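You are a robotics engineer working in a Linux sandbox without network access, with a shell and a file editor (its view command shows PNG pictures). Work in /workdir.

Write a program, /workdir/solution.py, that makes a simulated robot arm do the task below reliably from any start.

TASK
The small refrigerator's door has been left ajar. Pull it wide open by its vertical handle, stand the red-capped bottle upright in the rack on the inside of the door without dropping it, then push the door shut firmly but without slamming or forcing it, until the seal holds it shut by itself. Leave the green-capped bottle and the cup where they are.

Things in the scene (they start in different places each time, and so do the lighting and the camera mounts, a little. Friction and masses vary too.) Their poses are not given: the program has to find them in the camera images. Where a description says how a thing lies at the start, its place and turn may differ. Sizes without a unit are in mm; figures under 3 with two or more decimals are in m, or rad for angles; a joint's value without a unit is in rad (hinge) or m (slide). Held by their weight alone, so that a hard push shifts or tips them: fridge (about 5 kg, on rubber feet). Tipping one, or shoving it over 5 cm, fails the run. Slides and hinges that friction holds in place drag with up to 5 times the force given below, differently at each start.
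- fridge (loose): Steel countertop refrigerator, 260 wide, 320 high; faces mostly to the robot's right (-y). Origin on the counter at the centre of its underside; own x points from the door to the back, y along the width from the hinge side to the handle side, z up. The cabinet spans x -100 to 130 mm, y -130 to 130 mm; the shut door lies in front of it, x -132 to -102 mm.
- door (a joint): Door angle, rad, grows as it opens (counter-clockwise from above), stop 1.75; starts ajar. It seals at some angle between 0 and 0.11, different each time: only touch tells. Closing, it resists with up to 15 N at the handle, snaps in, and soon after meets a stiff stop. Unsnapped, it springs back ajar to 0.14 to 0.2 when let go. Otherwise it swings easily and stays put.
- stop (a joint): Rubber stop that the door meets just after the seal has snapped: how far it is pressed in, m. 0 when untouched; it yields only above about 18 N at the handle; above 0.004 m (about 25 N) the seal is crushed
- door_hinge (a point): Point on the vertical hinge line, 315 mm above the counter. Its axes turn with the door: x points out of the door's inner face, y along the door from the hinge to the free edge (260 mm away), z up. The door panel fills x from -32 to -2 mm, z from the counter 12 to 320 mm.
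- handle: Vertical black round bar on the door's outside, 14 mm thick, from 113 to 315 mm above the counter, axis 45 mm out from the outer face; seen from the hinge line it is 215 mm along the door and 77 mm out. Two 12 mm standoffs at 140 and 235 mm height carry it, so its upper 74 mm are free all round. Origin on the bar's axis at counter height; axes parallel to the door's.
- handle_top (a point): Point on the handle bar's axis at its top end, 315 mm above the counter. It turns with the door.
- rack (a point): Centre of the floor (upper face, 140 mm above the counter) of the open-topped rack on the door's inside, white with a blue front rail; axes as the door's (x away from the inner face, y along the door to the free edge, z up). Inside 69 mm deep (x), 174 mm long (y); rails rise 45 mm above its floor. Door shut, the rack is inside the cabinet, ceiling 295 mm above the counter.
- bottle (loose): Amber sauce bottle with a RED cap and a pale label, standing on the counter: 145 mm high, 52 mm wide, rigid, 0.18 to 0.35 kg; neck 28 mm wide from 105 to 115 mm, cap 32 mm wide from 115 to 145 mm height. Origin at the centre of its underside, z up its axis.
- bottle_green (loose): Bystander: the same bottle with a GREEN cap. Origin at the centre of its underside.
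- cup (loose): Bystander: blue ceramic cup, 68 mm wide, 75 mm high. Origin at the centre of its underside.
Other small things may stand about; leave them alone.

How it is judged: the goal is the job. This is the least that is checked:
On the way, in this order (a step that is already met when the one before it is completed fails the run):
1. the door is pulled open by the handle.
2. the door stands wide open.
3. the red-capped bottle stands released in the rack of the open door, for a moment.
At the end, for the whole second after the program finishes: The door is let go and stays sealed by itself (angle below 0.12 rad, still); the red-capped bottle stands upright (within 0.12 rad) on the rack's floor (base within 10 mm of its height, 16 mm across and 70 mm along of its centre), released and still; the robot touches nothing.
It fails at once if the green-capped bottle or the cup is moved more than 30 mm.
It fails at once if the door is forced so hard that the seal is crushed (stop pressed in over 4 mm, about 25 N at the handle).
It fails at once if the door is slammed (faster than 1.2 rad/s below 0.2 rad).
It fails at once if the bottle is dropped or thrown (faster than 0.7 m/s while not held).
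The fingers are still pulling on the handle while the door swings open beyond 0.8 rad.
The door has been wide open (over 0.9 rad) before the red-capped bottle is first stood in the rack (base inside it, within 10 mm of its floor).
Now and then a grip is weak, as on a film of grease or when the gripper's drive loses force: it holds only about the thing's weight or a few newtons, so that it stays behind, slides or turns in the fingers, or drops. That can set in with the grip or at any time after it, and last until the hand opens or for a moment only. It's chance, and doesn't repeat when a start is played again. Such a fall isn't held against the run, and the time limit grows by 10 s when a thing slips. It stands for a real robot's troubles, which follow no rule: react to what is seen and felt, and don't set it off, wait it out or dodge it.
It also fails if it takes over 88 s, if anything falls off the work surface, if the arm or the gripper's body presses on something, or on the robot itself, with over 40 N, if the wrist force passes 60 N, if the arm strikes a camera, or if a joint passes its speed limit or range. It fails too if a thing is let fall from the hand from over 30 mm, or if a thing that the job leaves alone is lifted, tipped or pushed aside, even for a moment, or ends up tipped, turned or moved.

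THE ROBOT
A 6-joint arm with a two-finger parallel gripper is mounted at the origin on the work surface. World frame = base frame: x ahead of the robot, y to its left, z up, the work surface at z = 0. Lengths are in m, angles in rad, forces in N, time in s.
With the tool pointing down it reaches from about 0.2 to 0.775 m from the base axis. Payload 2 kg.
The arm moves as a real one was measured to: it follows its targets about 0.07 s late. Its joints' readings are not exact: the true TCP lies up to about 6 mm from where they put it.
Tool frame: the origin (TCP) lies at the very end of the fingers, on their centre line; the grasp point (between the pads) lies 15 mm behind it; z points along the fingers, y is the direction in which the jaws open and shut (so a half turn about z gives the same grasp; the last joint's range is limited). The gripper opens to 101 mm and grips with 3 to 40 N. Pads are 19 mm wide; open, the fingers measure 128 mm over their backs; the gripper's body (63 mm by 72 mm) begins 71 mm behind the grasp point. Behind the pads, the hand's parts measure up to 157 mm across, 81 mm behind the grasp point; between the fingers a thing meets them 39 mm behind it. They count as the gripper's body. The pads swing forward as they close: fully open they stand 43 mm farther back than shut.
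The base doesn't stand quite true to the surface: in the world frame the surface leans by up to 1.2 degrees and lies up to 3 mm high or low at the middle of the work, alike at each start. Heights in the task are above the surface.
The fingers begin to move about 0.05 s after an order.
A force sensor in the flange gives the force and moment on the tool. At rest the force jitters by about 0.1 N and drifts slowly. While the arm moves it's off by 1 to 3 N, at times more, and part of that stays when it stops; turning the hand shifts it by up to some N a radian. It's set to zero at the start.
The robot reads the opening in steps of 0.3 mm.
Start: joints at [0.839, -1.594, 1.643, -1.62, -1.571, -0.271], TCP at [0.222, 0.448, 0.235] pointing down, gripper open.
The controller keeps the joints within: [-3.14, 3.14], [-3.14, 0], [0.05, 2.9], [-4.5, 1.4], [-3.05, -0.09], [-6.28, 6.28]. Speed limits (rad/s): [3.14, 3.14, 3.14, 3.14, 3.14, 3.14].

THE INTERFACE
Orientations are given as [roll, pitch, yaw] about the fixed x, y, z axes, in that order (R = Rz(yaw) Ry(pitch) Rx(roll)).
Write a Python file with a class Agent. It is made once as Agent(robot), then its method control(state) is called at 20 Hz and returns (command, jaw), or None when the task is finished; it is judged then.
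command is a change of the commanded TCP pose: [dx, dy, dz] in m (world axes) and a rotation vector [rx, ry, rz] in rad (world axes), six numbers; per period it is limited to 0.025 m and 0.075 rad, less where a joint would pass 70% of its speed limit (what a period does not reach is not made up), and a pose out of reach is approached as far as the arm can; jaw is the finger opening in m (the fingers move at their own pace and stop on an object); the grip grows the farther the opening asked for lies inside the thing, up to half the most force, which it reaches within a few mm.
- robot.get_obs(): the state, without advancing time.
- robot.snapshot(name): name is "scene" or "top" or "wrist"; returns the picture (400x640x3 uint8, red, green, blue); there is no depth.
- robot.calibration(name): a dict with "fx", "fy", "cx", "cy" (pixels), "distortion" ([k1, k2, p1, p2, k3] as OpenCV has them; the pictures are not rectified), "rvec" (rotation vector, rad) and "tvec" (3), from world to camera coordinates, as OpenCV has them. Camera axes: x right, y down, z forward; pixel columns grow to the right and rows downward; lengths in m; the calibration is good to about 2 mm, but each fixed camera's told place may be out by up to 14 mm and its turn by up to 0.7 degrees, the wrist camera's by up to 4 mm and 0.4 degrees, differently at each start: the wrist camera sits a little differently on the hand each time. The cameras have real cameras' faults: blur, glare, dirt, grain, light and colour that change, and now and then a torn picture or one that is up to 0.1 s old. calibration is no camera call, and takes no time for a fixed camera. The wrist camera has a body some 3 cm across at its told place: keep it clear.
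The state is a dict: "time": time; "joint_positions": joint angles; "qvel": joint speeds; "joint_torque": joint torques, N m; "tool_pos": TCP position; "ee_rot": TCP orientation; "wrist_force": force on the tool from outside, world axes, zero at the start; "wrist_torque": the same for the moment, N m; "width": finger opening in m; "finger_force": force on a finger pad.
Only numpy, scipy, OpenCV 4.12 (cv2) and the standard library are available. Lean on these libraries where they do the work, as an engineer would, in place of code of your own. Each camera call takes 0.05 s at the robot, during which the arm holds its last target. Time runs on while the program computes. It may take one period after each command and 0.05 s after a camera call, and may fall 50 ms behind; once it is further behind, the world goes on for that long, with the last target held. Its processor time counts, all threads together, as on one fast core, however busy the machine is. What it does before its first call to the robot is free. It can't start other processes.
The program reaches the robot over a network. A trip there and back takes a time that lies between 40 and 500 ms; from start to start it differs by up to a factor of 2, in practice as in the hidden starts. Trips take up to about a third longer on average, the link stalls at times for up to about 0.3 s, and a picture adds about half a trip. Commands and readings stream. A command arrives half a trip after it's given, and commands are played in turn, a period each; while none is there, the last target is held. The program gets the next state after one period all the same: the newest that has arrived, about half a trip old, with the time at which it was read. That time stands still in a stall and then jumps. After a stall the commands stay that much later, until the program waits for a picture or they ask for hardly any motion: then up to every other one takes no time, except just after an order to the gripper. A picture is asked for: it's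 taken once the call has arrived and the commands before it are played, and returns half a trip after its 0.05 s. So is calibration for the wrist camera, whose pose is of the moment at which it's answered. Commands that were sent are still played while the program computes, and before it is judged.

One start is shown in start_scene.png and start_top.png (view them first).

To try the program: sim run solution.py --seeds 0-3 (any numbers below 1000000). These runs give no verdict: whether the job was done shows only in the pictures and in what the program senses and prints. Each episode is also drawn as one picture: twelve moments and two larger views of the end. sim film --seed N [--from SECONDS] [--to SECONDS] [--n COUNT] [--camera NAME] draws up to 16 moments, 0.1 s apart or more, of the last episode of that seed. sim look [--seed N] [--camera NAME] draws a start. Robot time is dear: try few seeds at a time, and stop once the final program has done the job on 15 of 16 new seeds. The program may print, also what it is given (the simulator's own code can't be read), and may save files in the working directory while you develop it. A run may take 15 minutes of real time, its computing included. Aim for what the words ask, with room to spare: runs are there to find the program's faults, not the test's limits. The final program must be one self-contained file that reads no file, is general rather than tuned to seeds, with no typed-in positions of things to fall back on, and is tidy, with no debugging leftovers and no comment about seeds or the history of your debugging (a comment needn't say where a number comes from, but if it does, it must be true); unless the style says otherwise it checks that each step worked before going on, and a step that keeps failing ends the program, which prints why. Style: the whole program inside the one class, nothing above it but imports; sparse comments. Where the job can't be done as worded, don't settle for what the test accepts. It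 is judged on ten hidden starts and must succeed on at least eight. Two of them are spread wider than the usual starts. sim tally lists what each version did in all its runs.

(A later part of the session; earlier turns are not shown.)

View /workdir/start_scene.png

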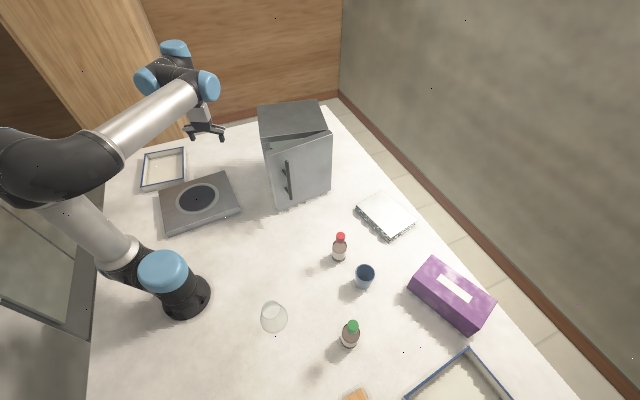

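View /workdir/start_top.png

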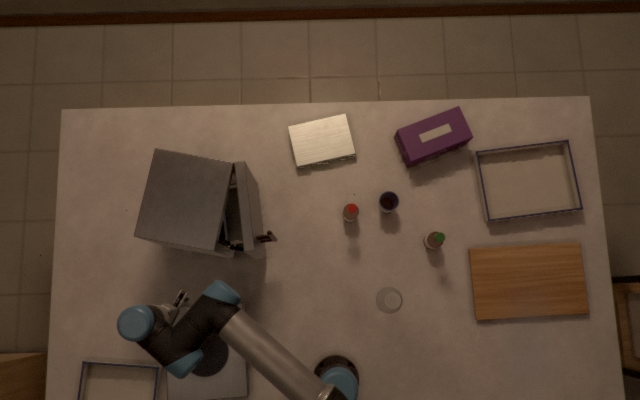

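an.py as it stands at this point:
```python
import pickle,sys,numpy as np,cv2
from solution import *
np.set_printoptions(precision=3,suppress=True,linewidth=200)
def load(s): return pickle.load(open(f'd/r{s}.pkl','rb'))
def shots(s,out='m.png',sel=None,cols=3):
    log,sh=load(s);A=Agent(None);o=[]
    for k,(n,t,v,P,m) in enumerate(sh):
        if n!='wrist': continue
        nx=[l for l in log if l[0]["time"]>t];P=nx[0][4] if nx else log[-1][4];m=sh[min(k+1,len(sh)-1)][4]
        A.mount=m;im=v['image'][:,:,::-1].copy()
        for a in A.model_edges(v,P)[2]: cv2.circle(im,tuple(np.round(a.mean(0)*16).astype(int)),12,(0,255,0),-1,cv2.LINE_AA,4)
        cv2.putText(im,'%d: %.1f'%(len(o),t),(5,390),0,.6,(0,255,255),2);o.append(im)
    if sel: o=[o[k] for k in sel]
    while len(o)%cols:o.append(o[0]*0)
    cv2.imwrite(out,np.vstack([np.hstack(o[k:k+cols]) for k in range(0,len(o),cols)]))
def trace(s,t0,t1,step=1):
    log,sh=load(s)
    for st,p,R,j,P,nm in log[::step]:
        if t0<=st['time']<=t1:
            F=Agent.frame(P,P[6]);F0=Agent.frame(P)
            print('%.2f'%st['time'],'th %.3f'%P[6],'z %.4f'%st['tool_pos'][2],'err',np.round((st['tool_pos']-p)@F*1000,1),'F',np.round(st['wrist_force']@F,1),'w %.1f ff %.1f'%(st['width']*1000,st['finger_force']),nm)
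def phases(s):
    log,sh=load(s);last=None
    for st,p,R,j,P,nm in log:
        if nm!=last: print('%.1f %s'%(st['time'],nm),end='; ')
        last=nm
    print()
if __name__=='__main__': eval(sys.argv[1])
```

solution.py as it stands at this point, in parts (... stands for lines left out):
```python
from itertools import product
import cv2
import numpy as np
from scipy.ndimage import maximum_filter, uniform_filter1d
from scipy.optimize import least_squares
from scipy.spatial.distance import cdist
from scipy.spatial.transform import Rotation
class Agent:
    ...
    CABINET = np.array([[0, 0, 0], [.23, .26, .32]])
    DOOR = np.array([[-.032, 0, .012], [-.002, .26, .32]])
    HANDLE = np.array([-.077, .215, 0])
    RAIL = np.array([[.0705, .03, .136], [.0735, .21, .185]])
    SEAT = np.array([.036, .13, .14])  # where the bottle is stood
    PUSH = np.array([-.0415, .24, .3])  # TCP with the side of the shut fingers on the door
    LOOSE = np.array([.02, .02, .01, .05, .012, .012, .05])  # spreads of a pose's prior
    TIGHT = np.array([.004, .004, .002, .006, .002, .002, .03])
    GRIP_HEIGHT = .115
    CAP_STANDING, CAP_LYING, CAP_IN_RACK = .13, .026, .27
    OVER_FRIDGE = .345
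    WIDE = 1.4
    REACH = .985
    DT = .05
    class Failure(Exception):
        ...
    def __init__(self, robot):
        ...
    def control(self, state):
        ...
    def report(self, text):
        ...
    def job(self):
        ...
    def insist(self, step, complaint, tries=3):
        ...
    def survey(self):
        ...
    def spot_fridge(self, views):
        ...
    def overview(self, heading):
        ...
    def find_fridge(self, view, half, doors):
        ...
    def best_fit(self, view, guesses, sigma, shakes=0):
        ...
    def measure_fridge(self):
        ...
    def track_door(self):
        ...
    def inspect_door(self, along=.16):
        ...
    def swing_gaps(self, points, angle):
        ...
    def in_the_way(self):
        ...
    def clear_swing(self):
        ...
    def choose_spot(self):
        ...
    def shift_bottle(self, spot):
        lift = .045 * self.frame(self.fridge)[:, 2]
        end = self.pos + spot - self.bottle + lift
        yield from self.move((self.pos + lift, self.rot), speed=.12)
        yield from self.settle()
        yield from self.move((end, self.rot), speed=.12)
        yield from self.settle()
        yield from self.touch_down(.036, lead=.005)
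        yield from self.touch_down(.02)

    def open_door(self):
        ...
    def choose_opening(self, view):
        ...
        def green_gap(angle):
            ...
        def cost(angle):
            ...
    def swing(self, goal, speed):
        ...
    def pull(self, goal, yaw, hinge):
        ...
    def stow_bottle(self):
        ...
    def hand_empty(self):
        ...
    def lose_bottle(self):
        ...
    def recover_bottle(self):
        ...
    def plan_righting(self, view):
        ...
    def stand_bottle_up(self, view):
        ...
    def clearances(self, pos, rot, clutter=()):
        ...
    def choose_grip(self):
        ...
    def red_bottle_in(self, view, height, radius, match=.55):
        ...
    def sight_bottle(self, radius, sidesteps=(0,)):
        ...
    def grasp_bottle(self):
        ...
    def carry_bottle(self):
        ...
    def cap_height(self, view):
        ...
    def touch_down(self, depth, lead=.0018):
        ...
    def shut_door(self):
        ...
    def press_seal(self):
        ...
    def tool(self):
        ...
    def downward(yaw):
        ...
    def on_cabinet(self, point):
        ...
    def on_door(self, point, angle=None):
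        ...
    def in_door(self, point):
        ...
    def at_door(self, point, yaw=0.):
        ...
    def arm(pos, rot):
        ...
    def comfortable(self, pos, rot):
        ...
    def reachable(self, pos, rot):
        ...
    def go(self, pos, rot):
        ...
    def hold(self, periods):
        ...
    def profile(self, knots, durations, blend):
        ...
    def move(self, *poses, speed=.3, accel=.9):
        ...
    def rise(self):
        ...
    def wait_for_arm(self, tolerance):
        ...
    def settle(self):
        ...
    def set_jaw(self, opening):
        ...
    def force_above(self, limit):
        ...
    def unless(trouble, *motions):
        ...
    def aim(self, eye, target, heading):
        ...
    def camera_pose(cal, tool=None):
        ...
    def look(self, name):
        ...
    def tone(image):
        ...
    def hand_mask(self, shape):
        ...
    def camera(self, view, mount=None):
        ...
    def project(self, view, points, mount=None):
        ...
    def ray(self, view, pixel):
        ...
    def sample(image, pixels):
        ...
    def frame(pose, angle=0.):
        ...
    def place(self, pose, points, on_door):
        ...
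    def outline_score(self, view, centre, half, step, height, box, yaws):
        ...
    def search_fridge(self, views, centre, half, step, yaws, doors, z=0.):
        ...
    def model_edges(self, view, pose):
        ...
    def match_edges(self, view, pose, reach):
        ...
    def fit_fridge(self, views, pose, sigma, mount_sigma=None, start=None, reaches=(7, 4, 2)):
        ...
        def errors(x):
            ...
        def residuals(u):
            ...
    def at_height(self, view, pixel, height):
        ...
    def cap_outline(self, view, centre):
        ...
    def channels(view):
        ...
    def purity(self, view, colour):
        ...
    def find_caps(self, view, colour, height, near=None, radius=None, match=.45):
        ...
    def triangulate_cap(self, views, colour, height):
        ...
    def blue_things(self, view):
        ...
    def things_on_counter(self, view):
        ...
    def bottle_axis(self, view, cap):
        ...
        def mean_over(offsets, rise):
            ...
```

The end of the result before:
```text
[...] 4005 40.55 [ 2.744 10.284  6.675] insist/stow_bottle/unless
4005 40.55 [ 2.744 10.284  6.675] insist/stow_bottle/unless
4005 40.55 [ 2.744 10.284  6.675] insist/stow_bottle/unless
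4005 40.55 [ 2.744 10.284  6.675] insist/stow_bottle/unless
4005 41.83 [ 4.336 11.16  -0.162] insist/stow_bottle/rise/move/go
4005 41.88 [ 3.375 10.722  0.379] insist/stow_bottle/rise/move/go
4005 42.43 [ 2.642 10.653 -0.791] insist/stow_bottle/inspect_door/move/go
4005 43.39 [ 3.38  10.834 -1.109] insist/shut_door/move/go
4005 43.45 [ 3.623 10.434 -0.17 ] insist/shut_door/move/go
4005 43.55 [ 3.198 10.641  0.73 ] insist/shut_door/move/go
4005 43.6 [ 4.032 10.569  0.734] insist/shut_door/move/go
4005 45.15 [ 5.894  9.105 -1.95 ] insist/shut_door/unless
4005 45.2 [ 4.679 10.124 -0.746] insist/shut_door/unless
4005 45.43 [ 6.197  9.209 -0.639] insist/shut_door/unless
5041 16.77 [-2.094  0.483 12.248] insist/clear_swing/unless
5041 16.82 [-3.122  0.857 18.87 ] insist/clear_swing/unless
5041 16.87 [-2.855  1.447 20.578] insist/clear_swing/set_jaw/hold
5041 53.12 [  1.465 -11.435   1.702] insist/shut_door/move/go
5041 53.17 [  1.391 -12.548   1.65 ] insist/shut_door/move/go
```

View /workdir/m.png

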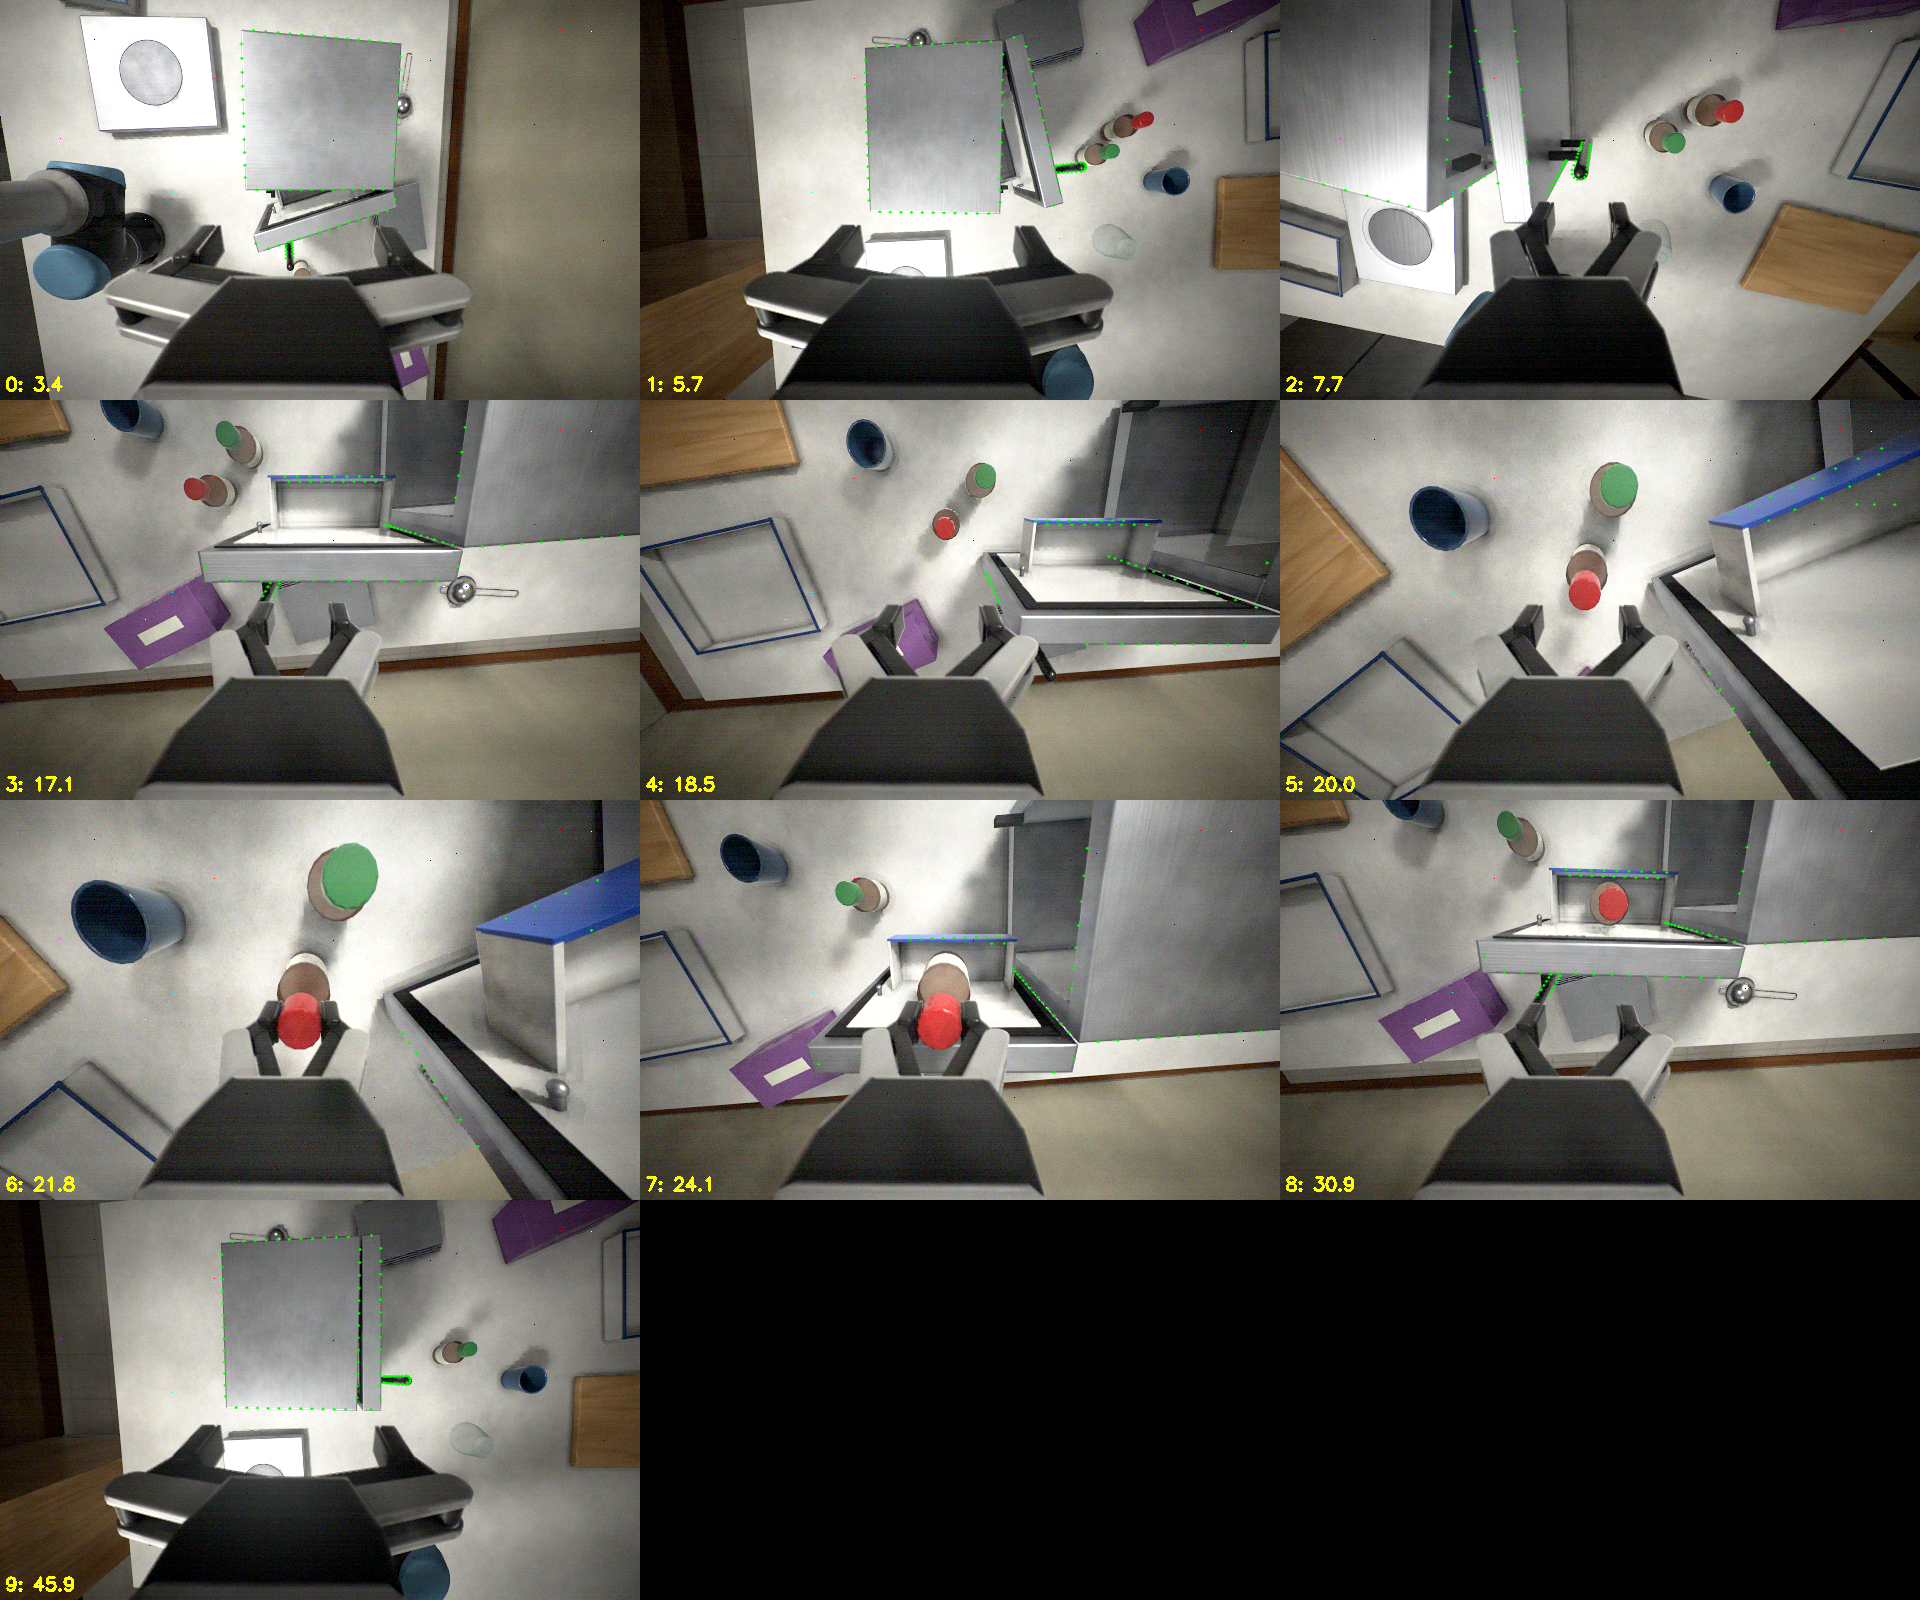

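```bash
cd /workdir && sed -i 's/yield from self.touch_down(.02)$/yield from self.touch_down(.02, lead=.001)/' solution.py && grep -n "lead=.001)" solution.py
cat solution.py wrap.txt > dev.py; cat >> dev.py <<'E'
B2 = Agent
class Agent(B2):
    def choose_opening(s, view):
        super().choose_opening(view); return 1.0
E
sim run dev.py --seeds 5054; mv $(ls -t d/run_*|head -1) d/r5054.pkl
cat solution.py wrap.txt > dev.py; cat >> dev.py <<'E'
B2 = Agent
class Agent(B2):
    n = 0
    def control(s, st):
        r = super().control(st)
        if r is not None and 'clear_swing/unless' in s.log[-1][5]:
            s.n += 1
            if 32 < s.n < 39: return r[0], .04
        return r
E
sim run dev.py --seeds 5020; mv $(ls -t d/run_*|head -1) d/r5020.pkl
python3 an.py "shots(5054,'m0.png'),shots(5020,'m1.png',cols=5)"
```

```text
206:        yield from self.touch_down(.02, lead=.001)
seed 5054: ran (43.04 s, 1.23 s of it while the program computed)
  peaks (forces smoothed over 0.04 s; joint_speed as a share of its limit): {'wrist_N': 12.17, 'joint_speed': 0.5}
  printed:
      5.3 s  hinge at [0.643 0.2  ], door at 0.23 rad, support 0.99
     15.3 s  door at 1.01 rad
     30.1 s  bottle in the rack, cap +0 mm across from the middle
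     41.5 s  snap felt, door at 0.092 rad, support 1.00
     41.5 s  done
seed 5054 drawn, picture: /workdir/pics/film_66_5054.png
1 run
seed 5020: ran (21.53 s, 1.96 s of it while the program computed)
  peaks (forces smoothed over 0.04 s; joint_speed as a share of its limit): {'wrist_N': 4.33, 'joint_speed': 0.54}
  printed:
      5.9 s  hinge at [0.662 0.173], door at 0.28 rad, support 0.96
      5.9 s  moving the bottle out of the door's way
     14.5 s  the bottle slipped out
     20.1 s  gave up: the fallen bottle lies where the hand cannot get at it
seed 5020 drawn, picture: /workdir/pics/film_67_5020.png
1 run
```

View /workdir/m1.png

View /workdir/m0.png

```bash
cd /workdir && python3 an.py "trace(5020,12,15,2)"; sim film --seed 5020 --from 13.4 --to 15.6 --n 12 --camera wrist
```

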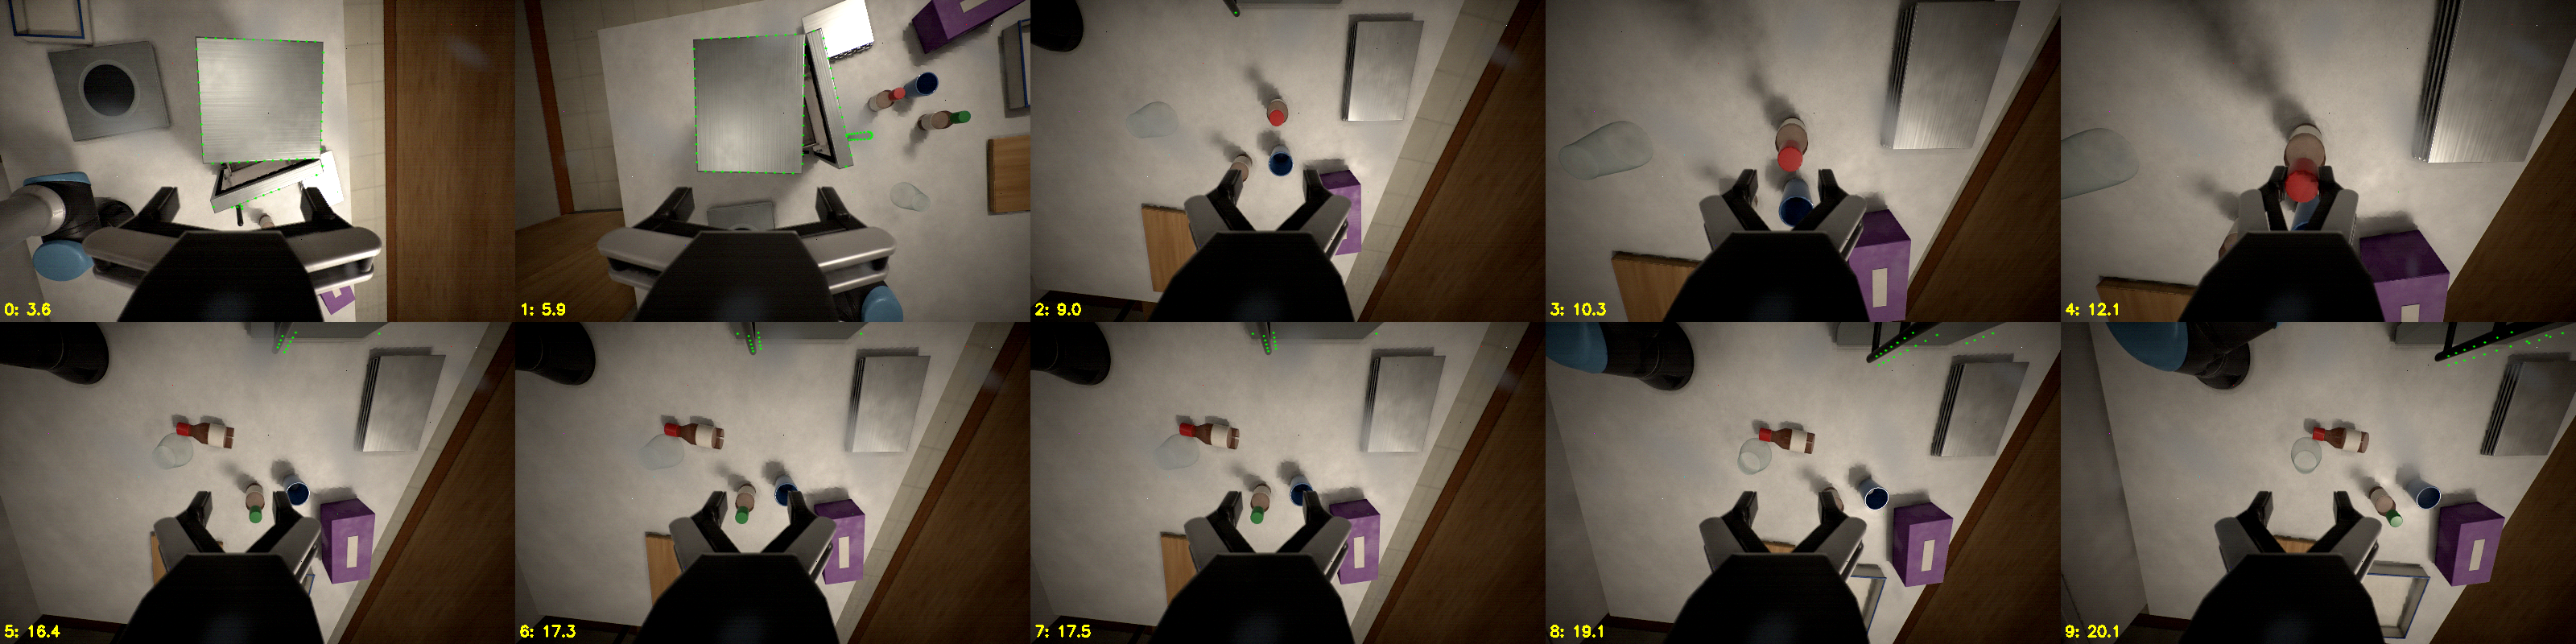

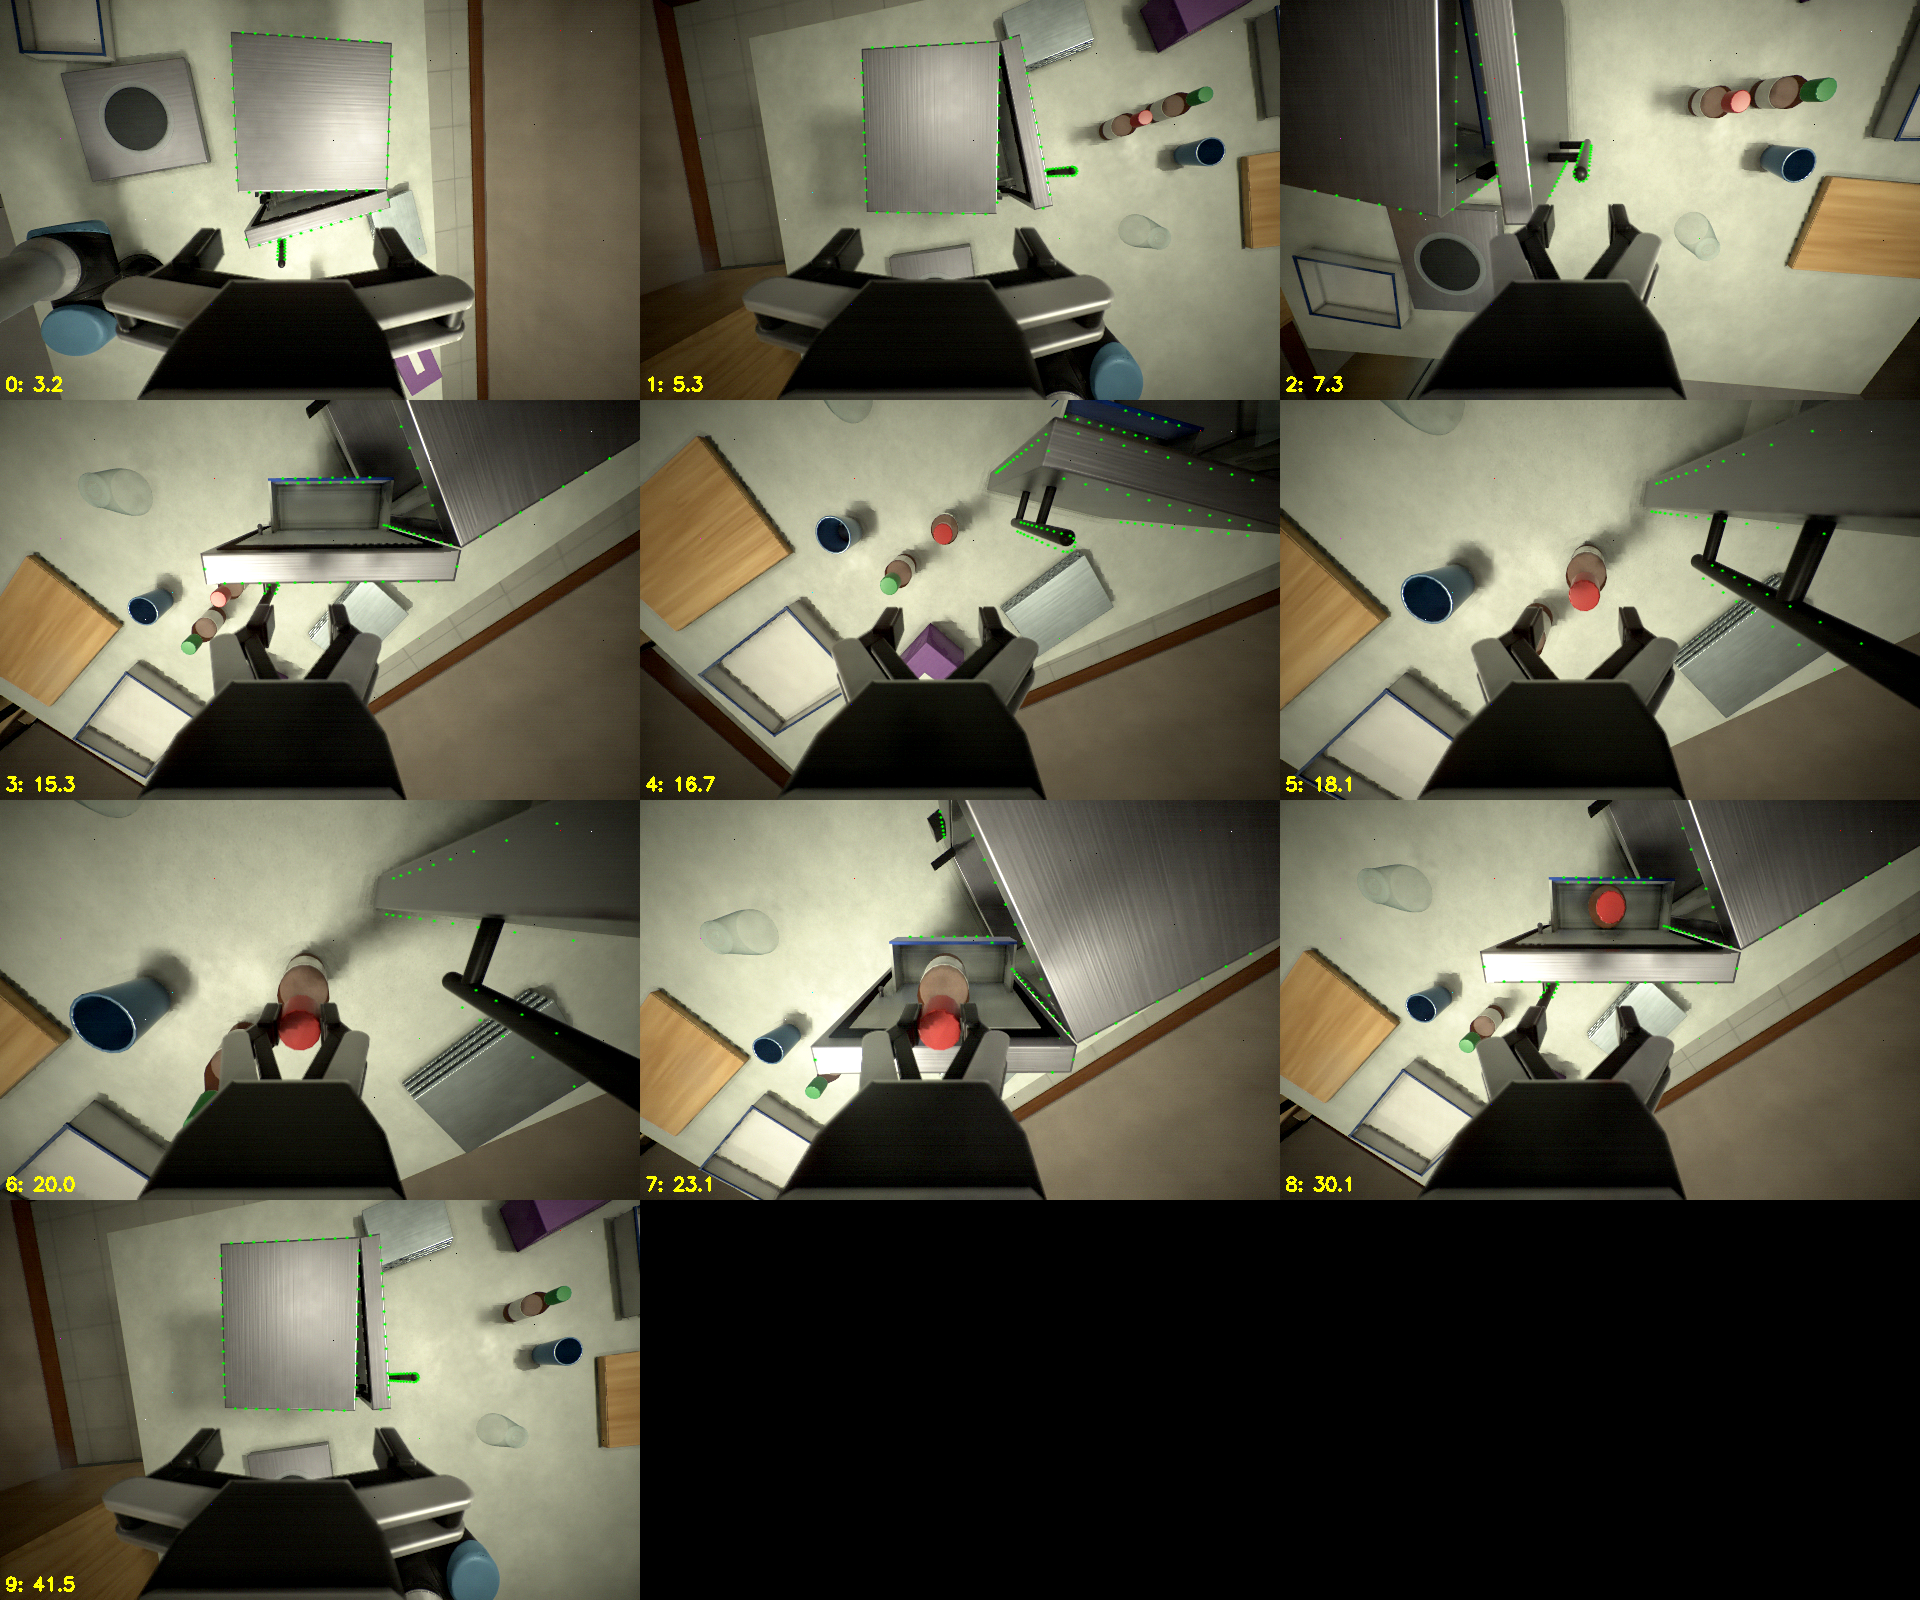

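```text
12.40 th 0.281 z 0.1153 err [ -0.   -0.  -11.8] F [-0.9  0.6  0.5] w 31.3 ff 18.8 insist/clear_swing/unless
12.51 th 0.281 z 0.1193 err [  0.3   0.4 -19.8] F [ 0.   0.3 -4.4] w 31.3 ff 18.7 insist/clear_swing/unless
12.61 th 0.281 z 0.1295 err [  0.2   0.2 -21.6] F [-0.3  0.9 -3.7] w 31.3 ff 18.8 insist/clear_swing/unless
12.69 th 0.281 z 0.1394 err [  0.1   0.2 -19.7] F [-0.9  0.8 -1.9] w 31.3 ff 18.8 insist/clear_swing/unless
12.81 th 0.281 z 0.1529 err [ 0.1  0.1 -7.1] F [-1.2  1.4 -2.8] w 31.3 ff 18.8 insist/clear_swing/unless
12.91 th 0.281 z 0.1593 err [-0.  -0.1 -0.8] F [-1.   0.7 -3. ] w 31.3 ff 18.8 insist/clear_swing/unless
13.00 th 0.281 z 0.1599 err [-0.3 -5.9 -0.2] F [-0.5  0.5 -3.3] w 31.3 ff 18.8 insist/clear_swing/unless
13.11 th 0.281 z 0.1597 err [ -0.8 -16.6  -0.4] F [-0.7 -1.4 -2.5] w 31.3 ff 18.8 insist/clear_swing/unless
13.20 th 0.281 z 0.1597 err [ -1.  -21.9  -0.4] F [-0.6  0.3 -2.2] w 31.3 ff 18.8 insist/clear_swing/unless
13.31 th 0.281 z 0.1597 err [ -1.  -21.2  -0.4] F [-1.7  1.1 -2. ] w 31.3 ff 18.8 insist/clear_swing/unless
13.41 th 0.281 z 0.1598 err [ -1.  -22.1  -0.3] F [-0.8 -0.9 -2. ] w 31.3 ff 18.8 insist/clear_swing/unless
13.51 th 0.281 z 0.1598 err [ -1.  -22.1  -0.3] F [-0.7  0.1 -2.7] w 31.3 ff 18.8 insist/clear_swing/unless
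13.61 th 0.281 z 0.1599 err [ -1.1 -22.1  -0.3] F [-0.7 -0.6 -2.2] w 31.3 ff 18.8 insist/clear_swing/unless
13.70 th 0.281 z 0.1599 err [ -1.1 -23.1  -0.2] F [-0.8  1.2 -3.4] w 31.3 ff 18.8 insist/clear_swing/unless
13.81 th 0.281 z 0.1599 err [ -1.  -22.1  -0.2] F [-0.9  0.4 -1.8] w 31.3 ff 18.8 insist/clear_swing/unless
13.89 th 0.281 z 0.1599 err [ -1.1 -24.1  -0.2] F [-1.5  0.3 -1.8] w 31.3 ff 18.8 insist/clear_swing/unless
14.00 th 0.281 z 0.1599 err [ -1.  -20.5  -0.2] F [-0.9  0.5 -2.1] w 31.3 ff 18.8 insist/clear_swing/unless
14.10 th 0.281 z 0.1601 err [ -0.5 -10.3  -0.1] F [-0.9  0.4  1.6] w 38.3 ff 0.0 insist/clear_swing/unless
14.20 th 0.281 z 0.1602 err [-0.1 -1.9  0.1] F [-1.9  0.3  1.2] w 39.9 ff 0.0 insist/clear_swing/unless
14.30 th 0.281 z 0.1603 err [-0.  -0.   0.1] F [-1.1  0.1  0.2] w 39.9 ff 0.0 insist/clear_swing/unless
14.40 th 0.281 z 0.1602 err [-0.   0.   1.5] F [-1.2 -0.2  0. ] w 32.9 ff 0.0 insist/clear_swing/unless
14.49 th 0.281 z 0.1602 err [-0. -0.  3.] F [-1.1 -0.   0.1] w 21.4 ff 0.0 insist/clear_swing/set_jaw/hold
14.61 th 0.281 z 0.1583 err [-0.  -0.1  1.1] F [-0.8  0.6  0.5] w 15.0 ff 0.0 insist/clear_swing/set_jaw/hold
14.71 th 0.281 z 0.1571 err [ 0.  0. -0.] F [-0.5 -0.1  0.2] w 23.3 ff 0.0 insist/clear_swing/set_jaw/hold
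14.81 th 0.281 z 0.1571 err [ 0.  0. -0.] F [-0.8  0.1  0.7] w 36.0 ff 0.0 insist/clear_swing/set_jaw/hold
14.90 th 0.281 z 0.1571 err [ 0. -0.  0.] F [-0.7  0.1  0.6] w 47.5 ff 0.0 insist/clear_swing/set_jaw/hold
picture: /workdir/pics/part_6_5020.png
```

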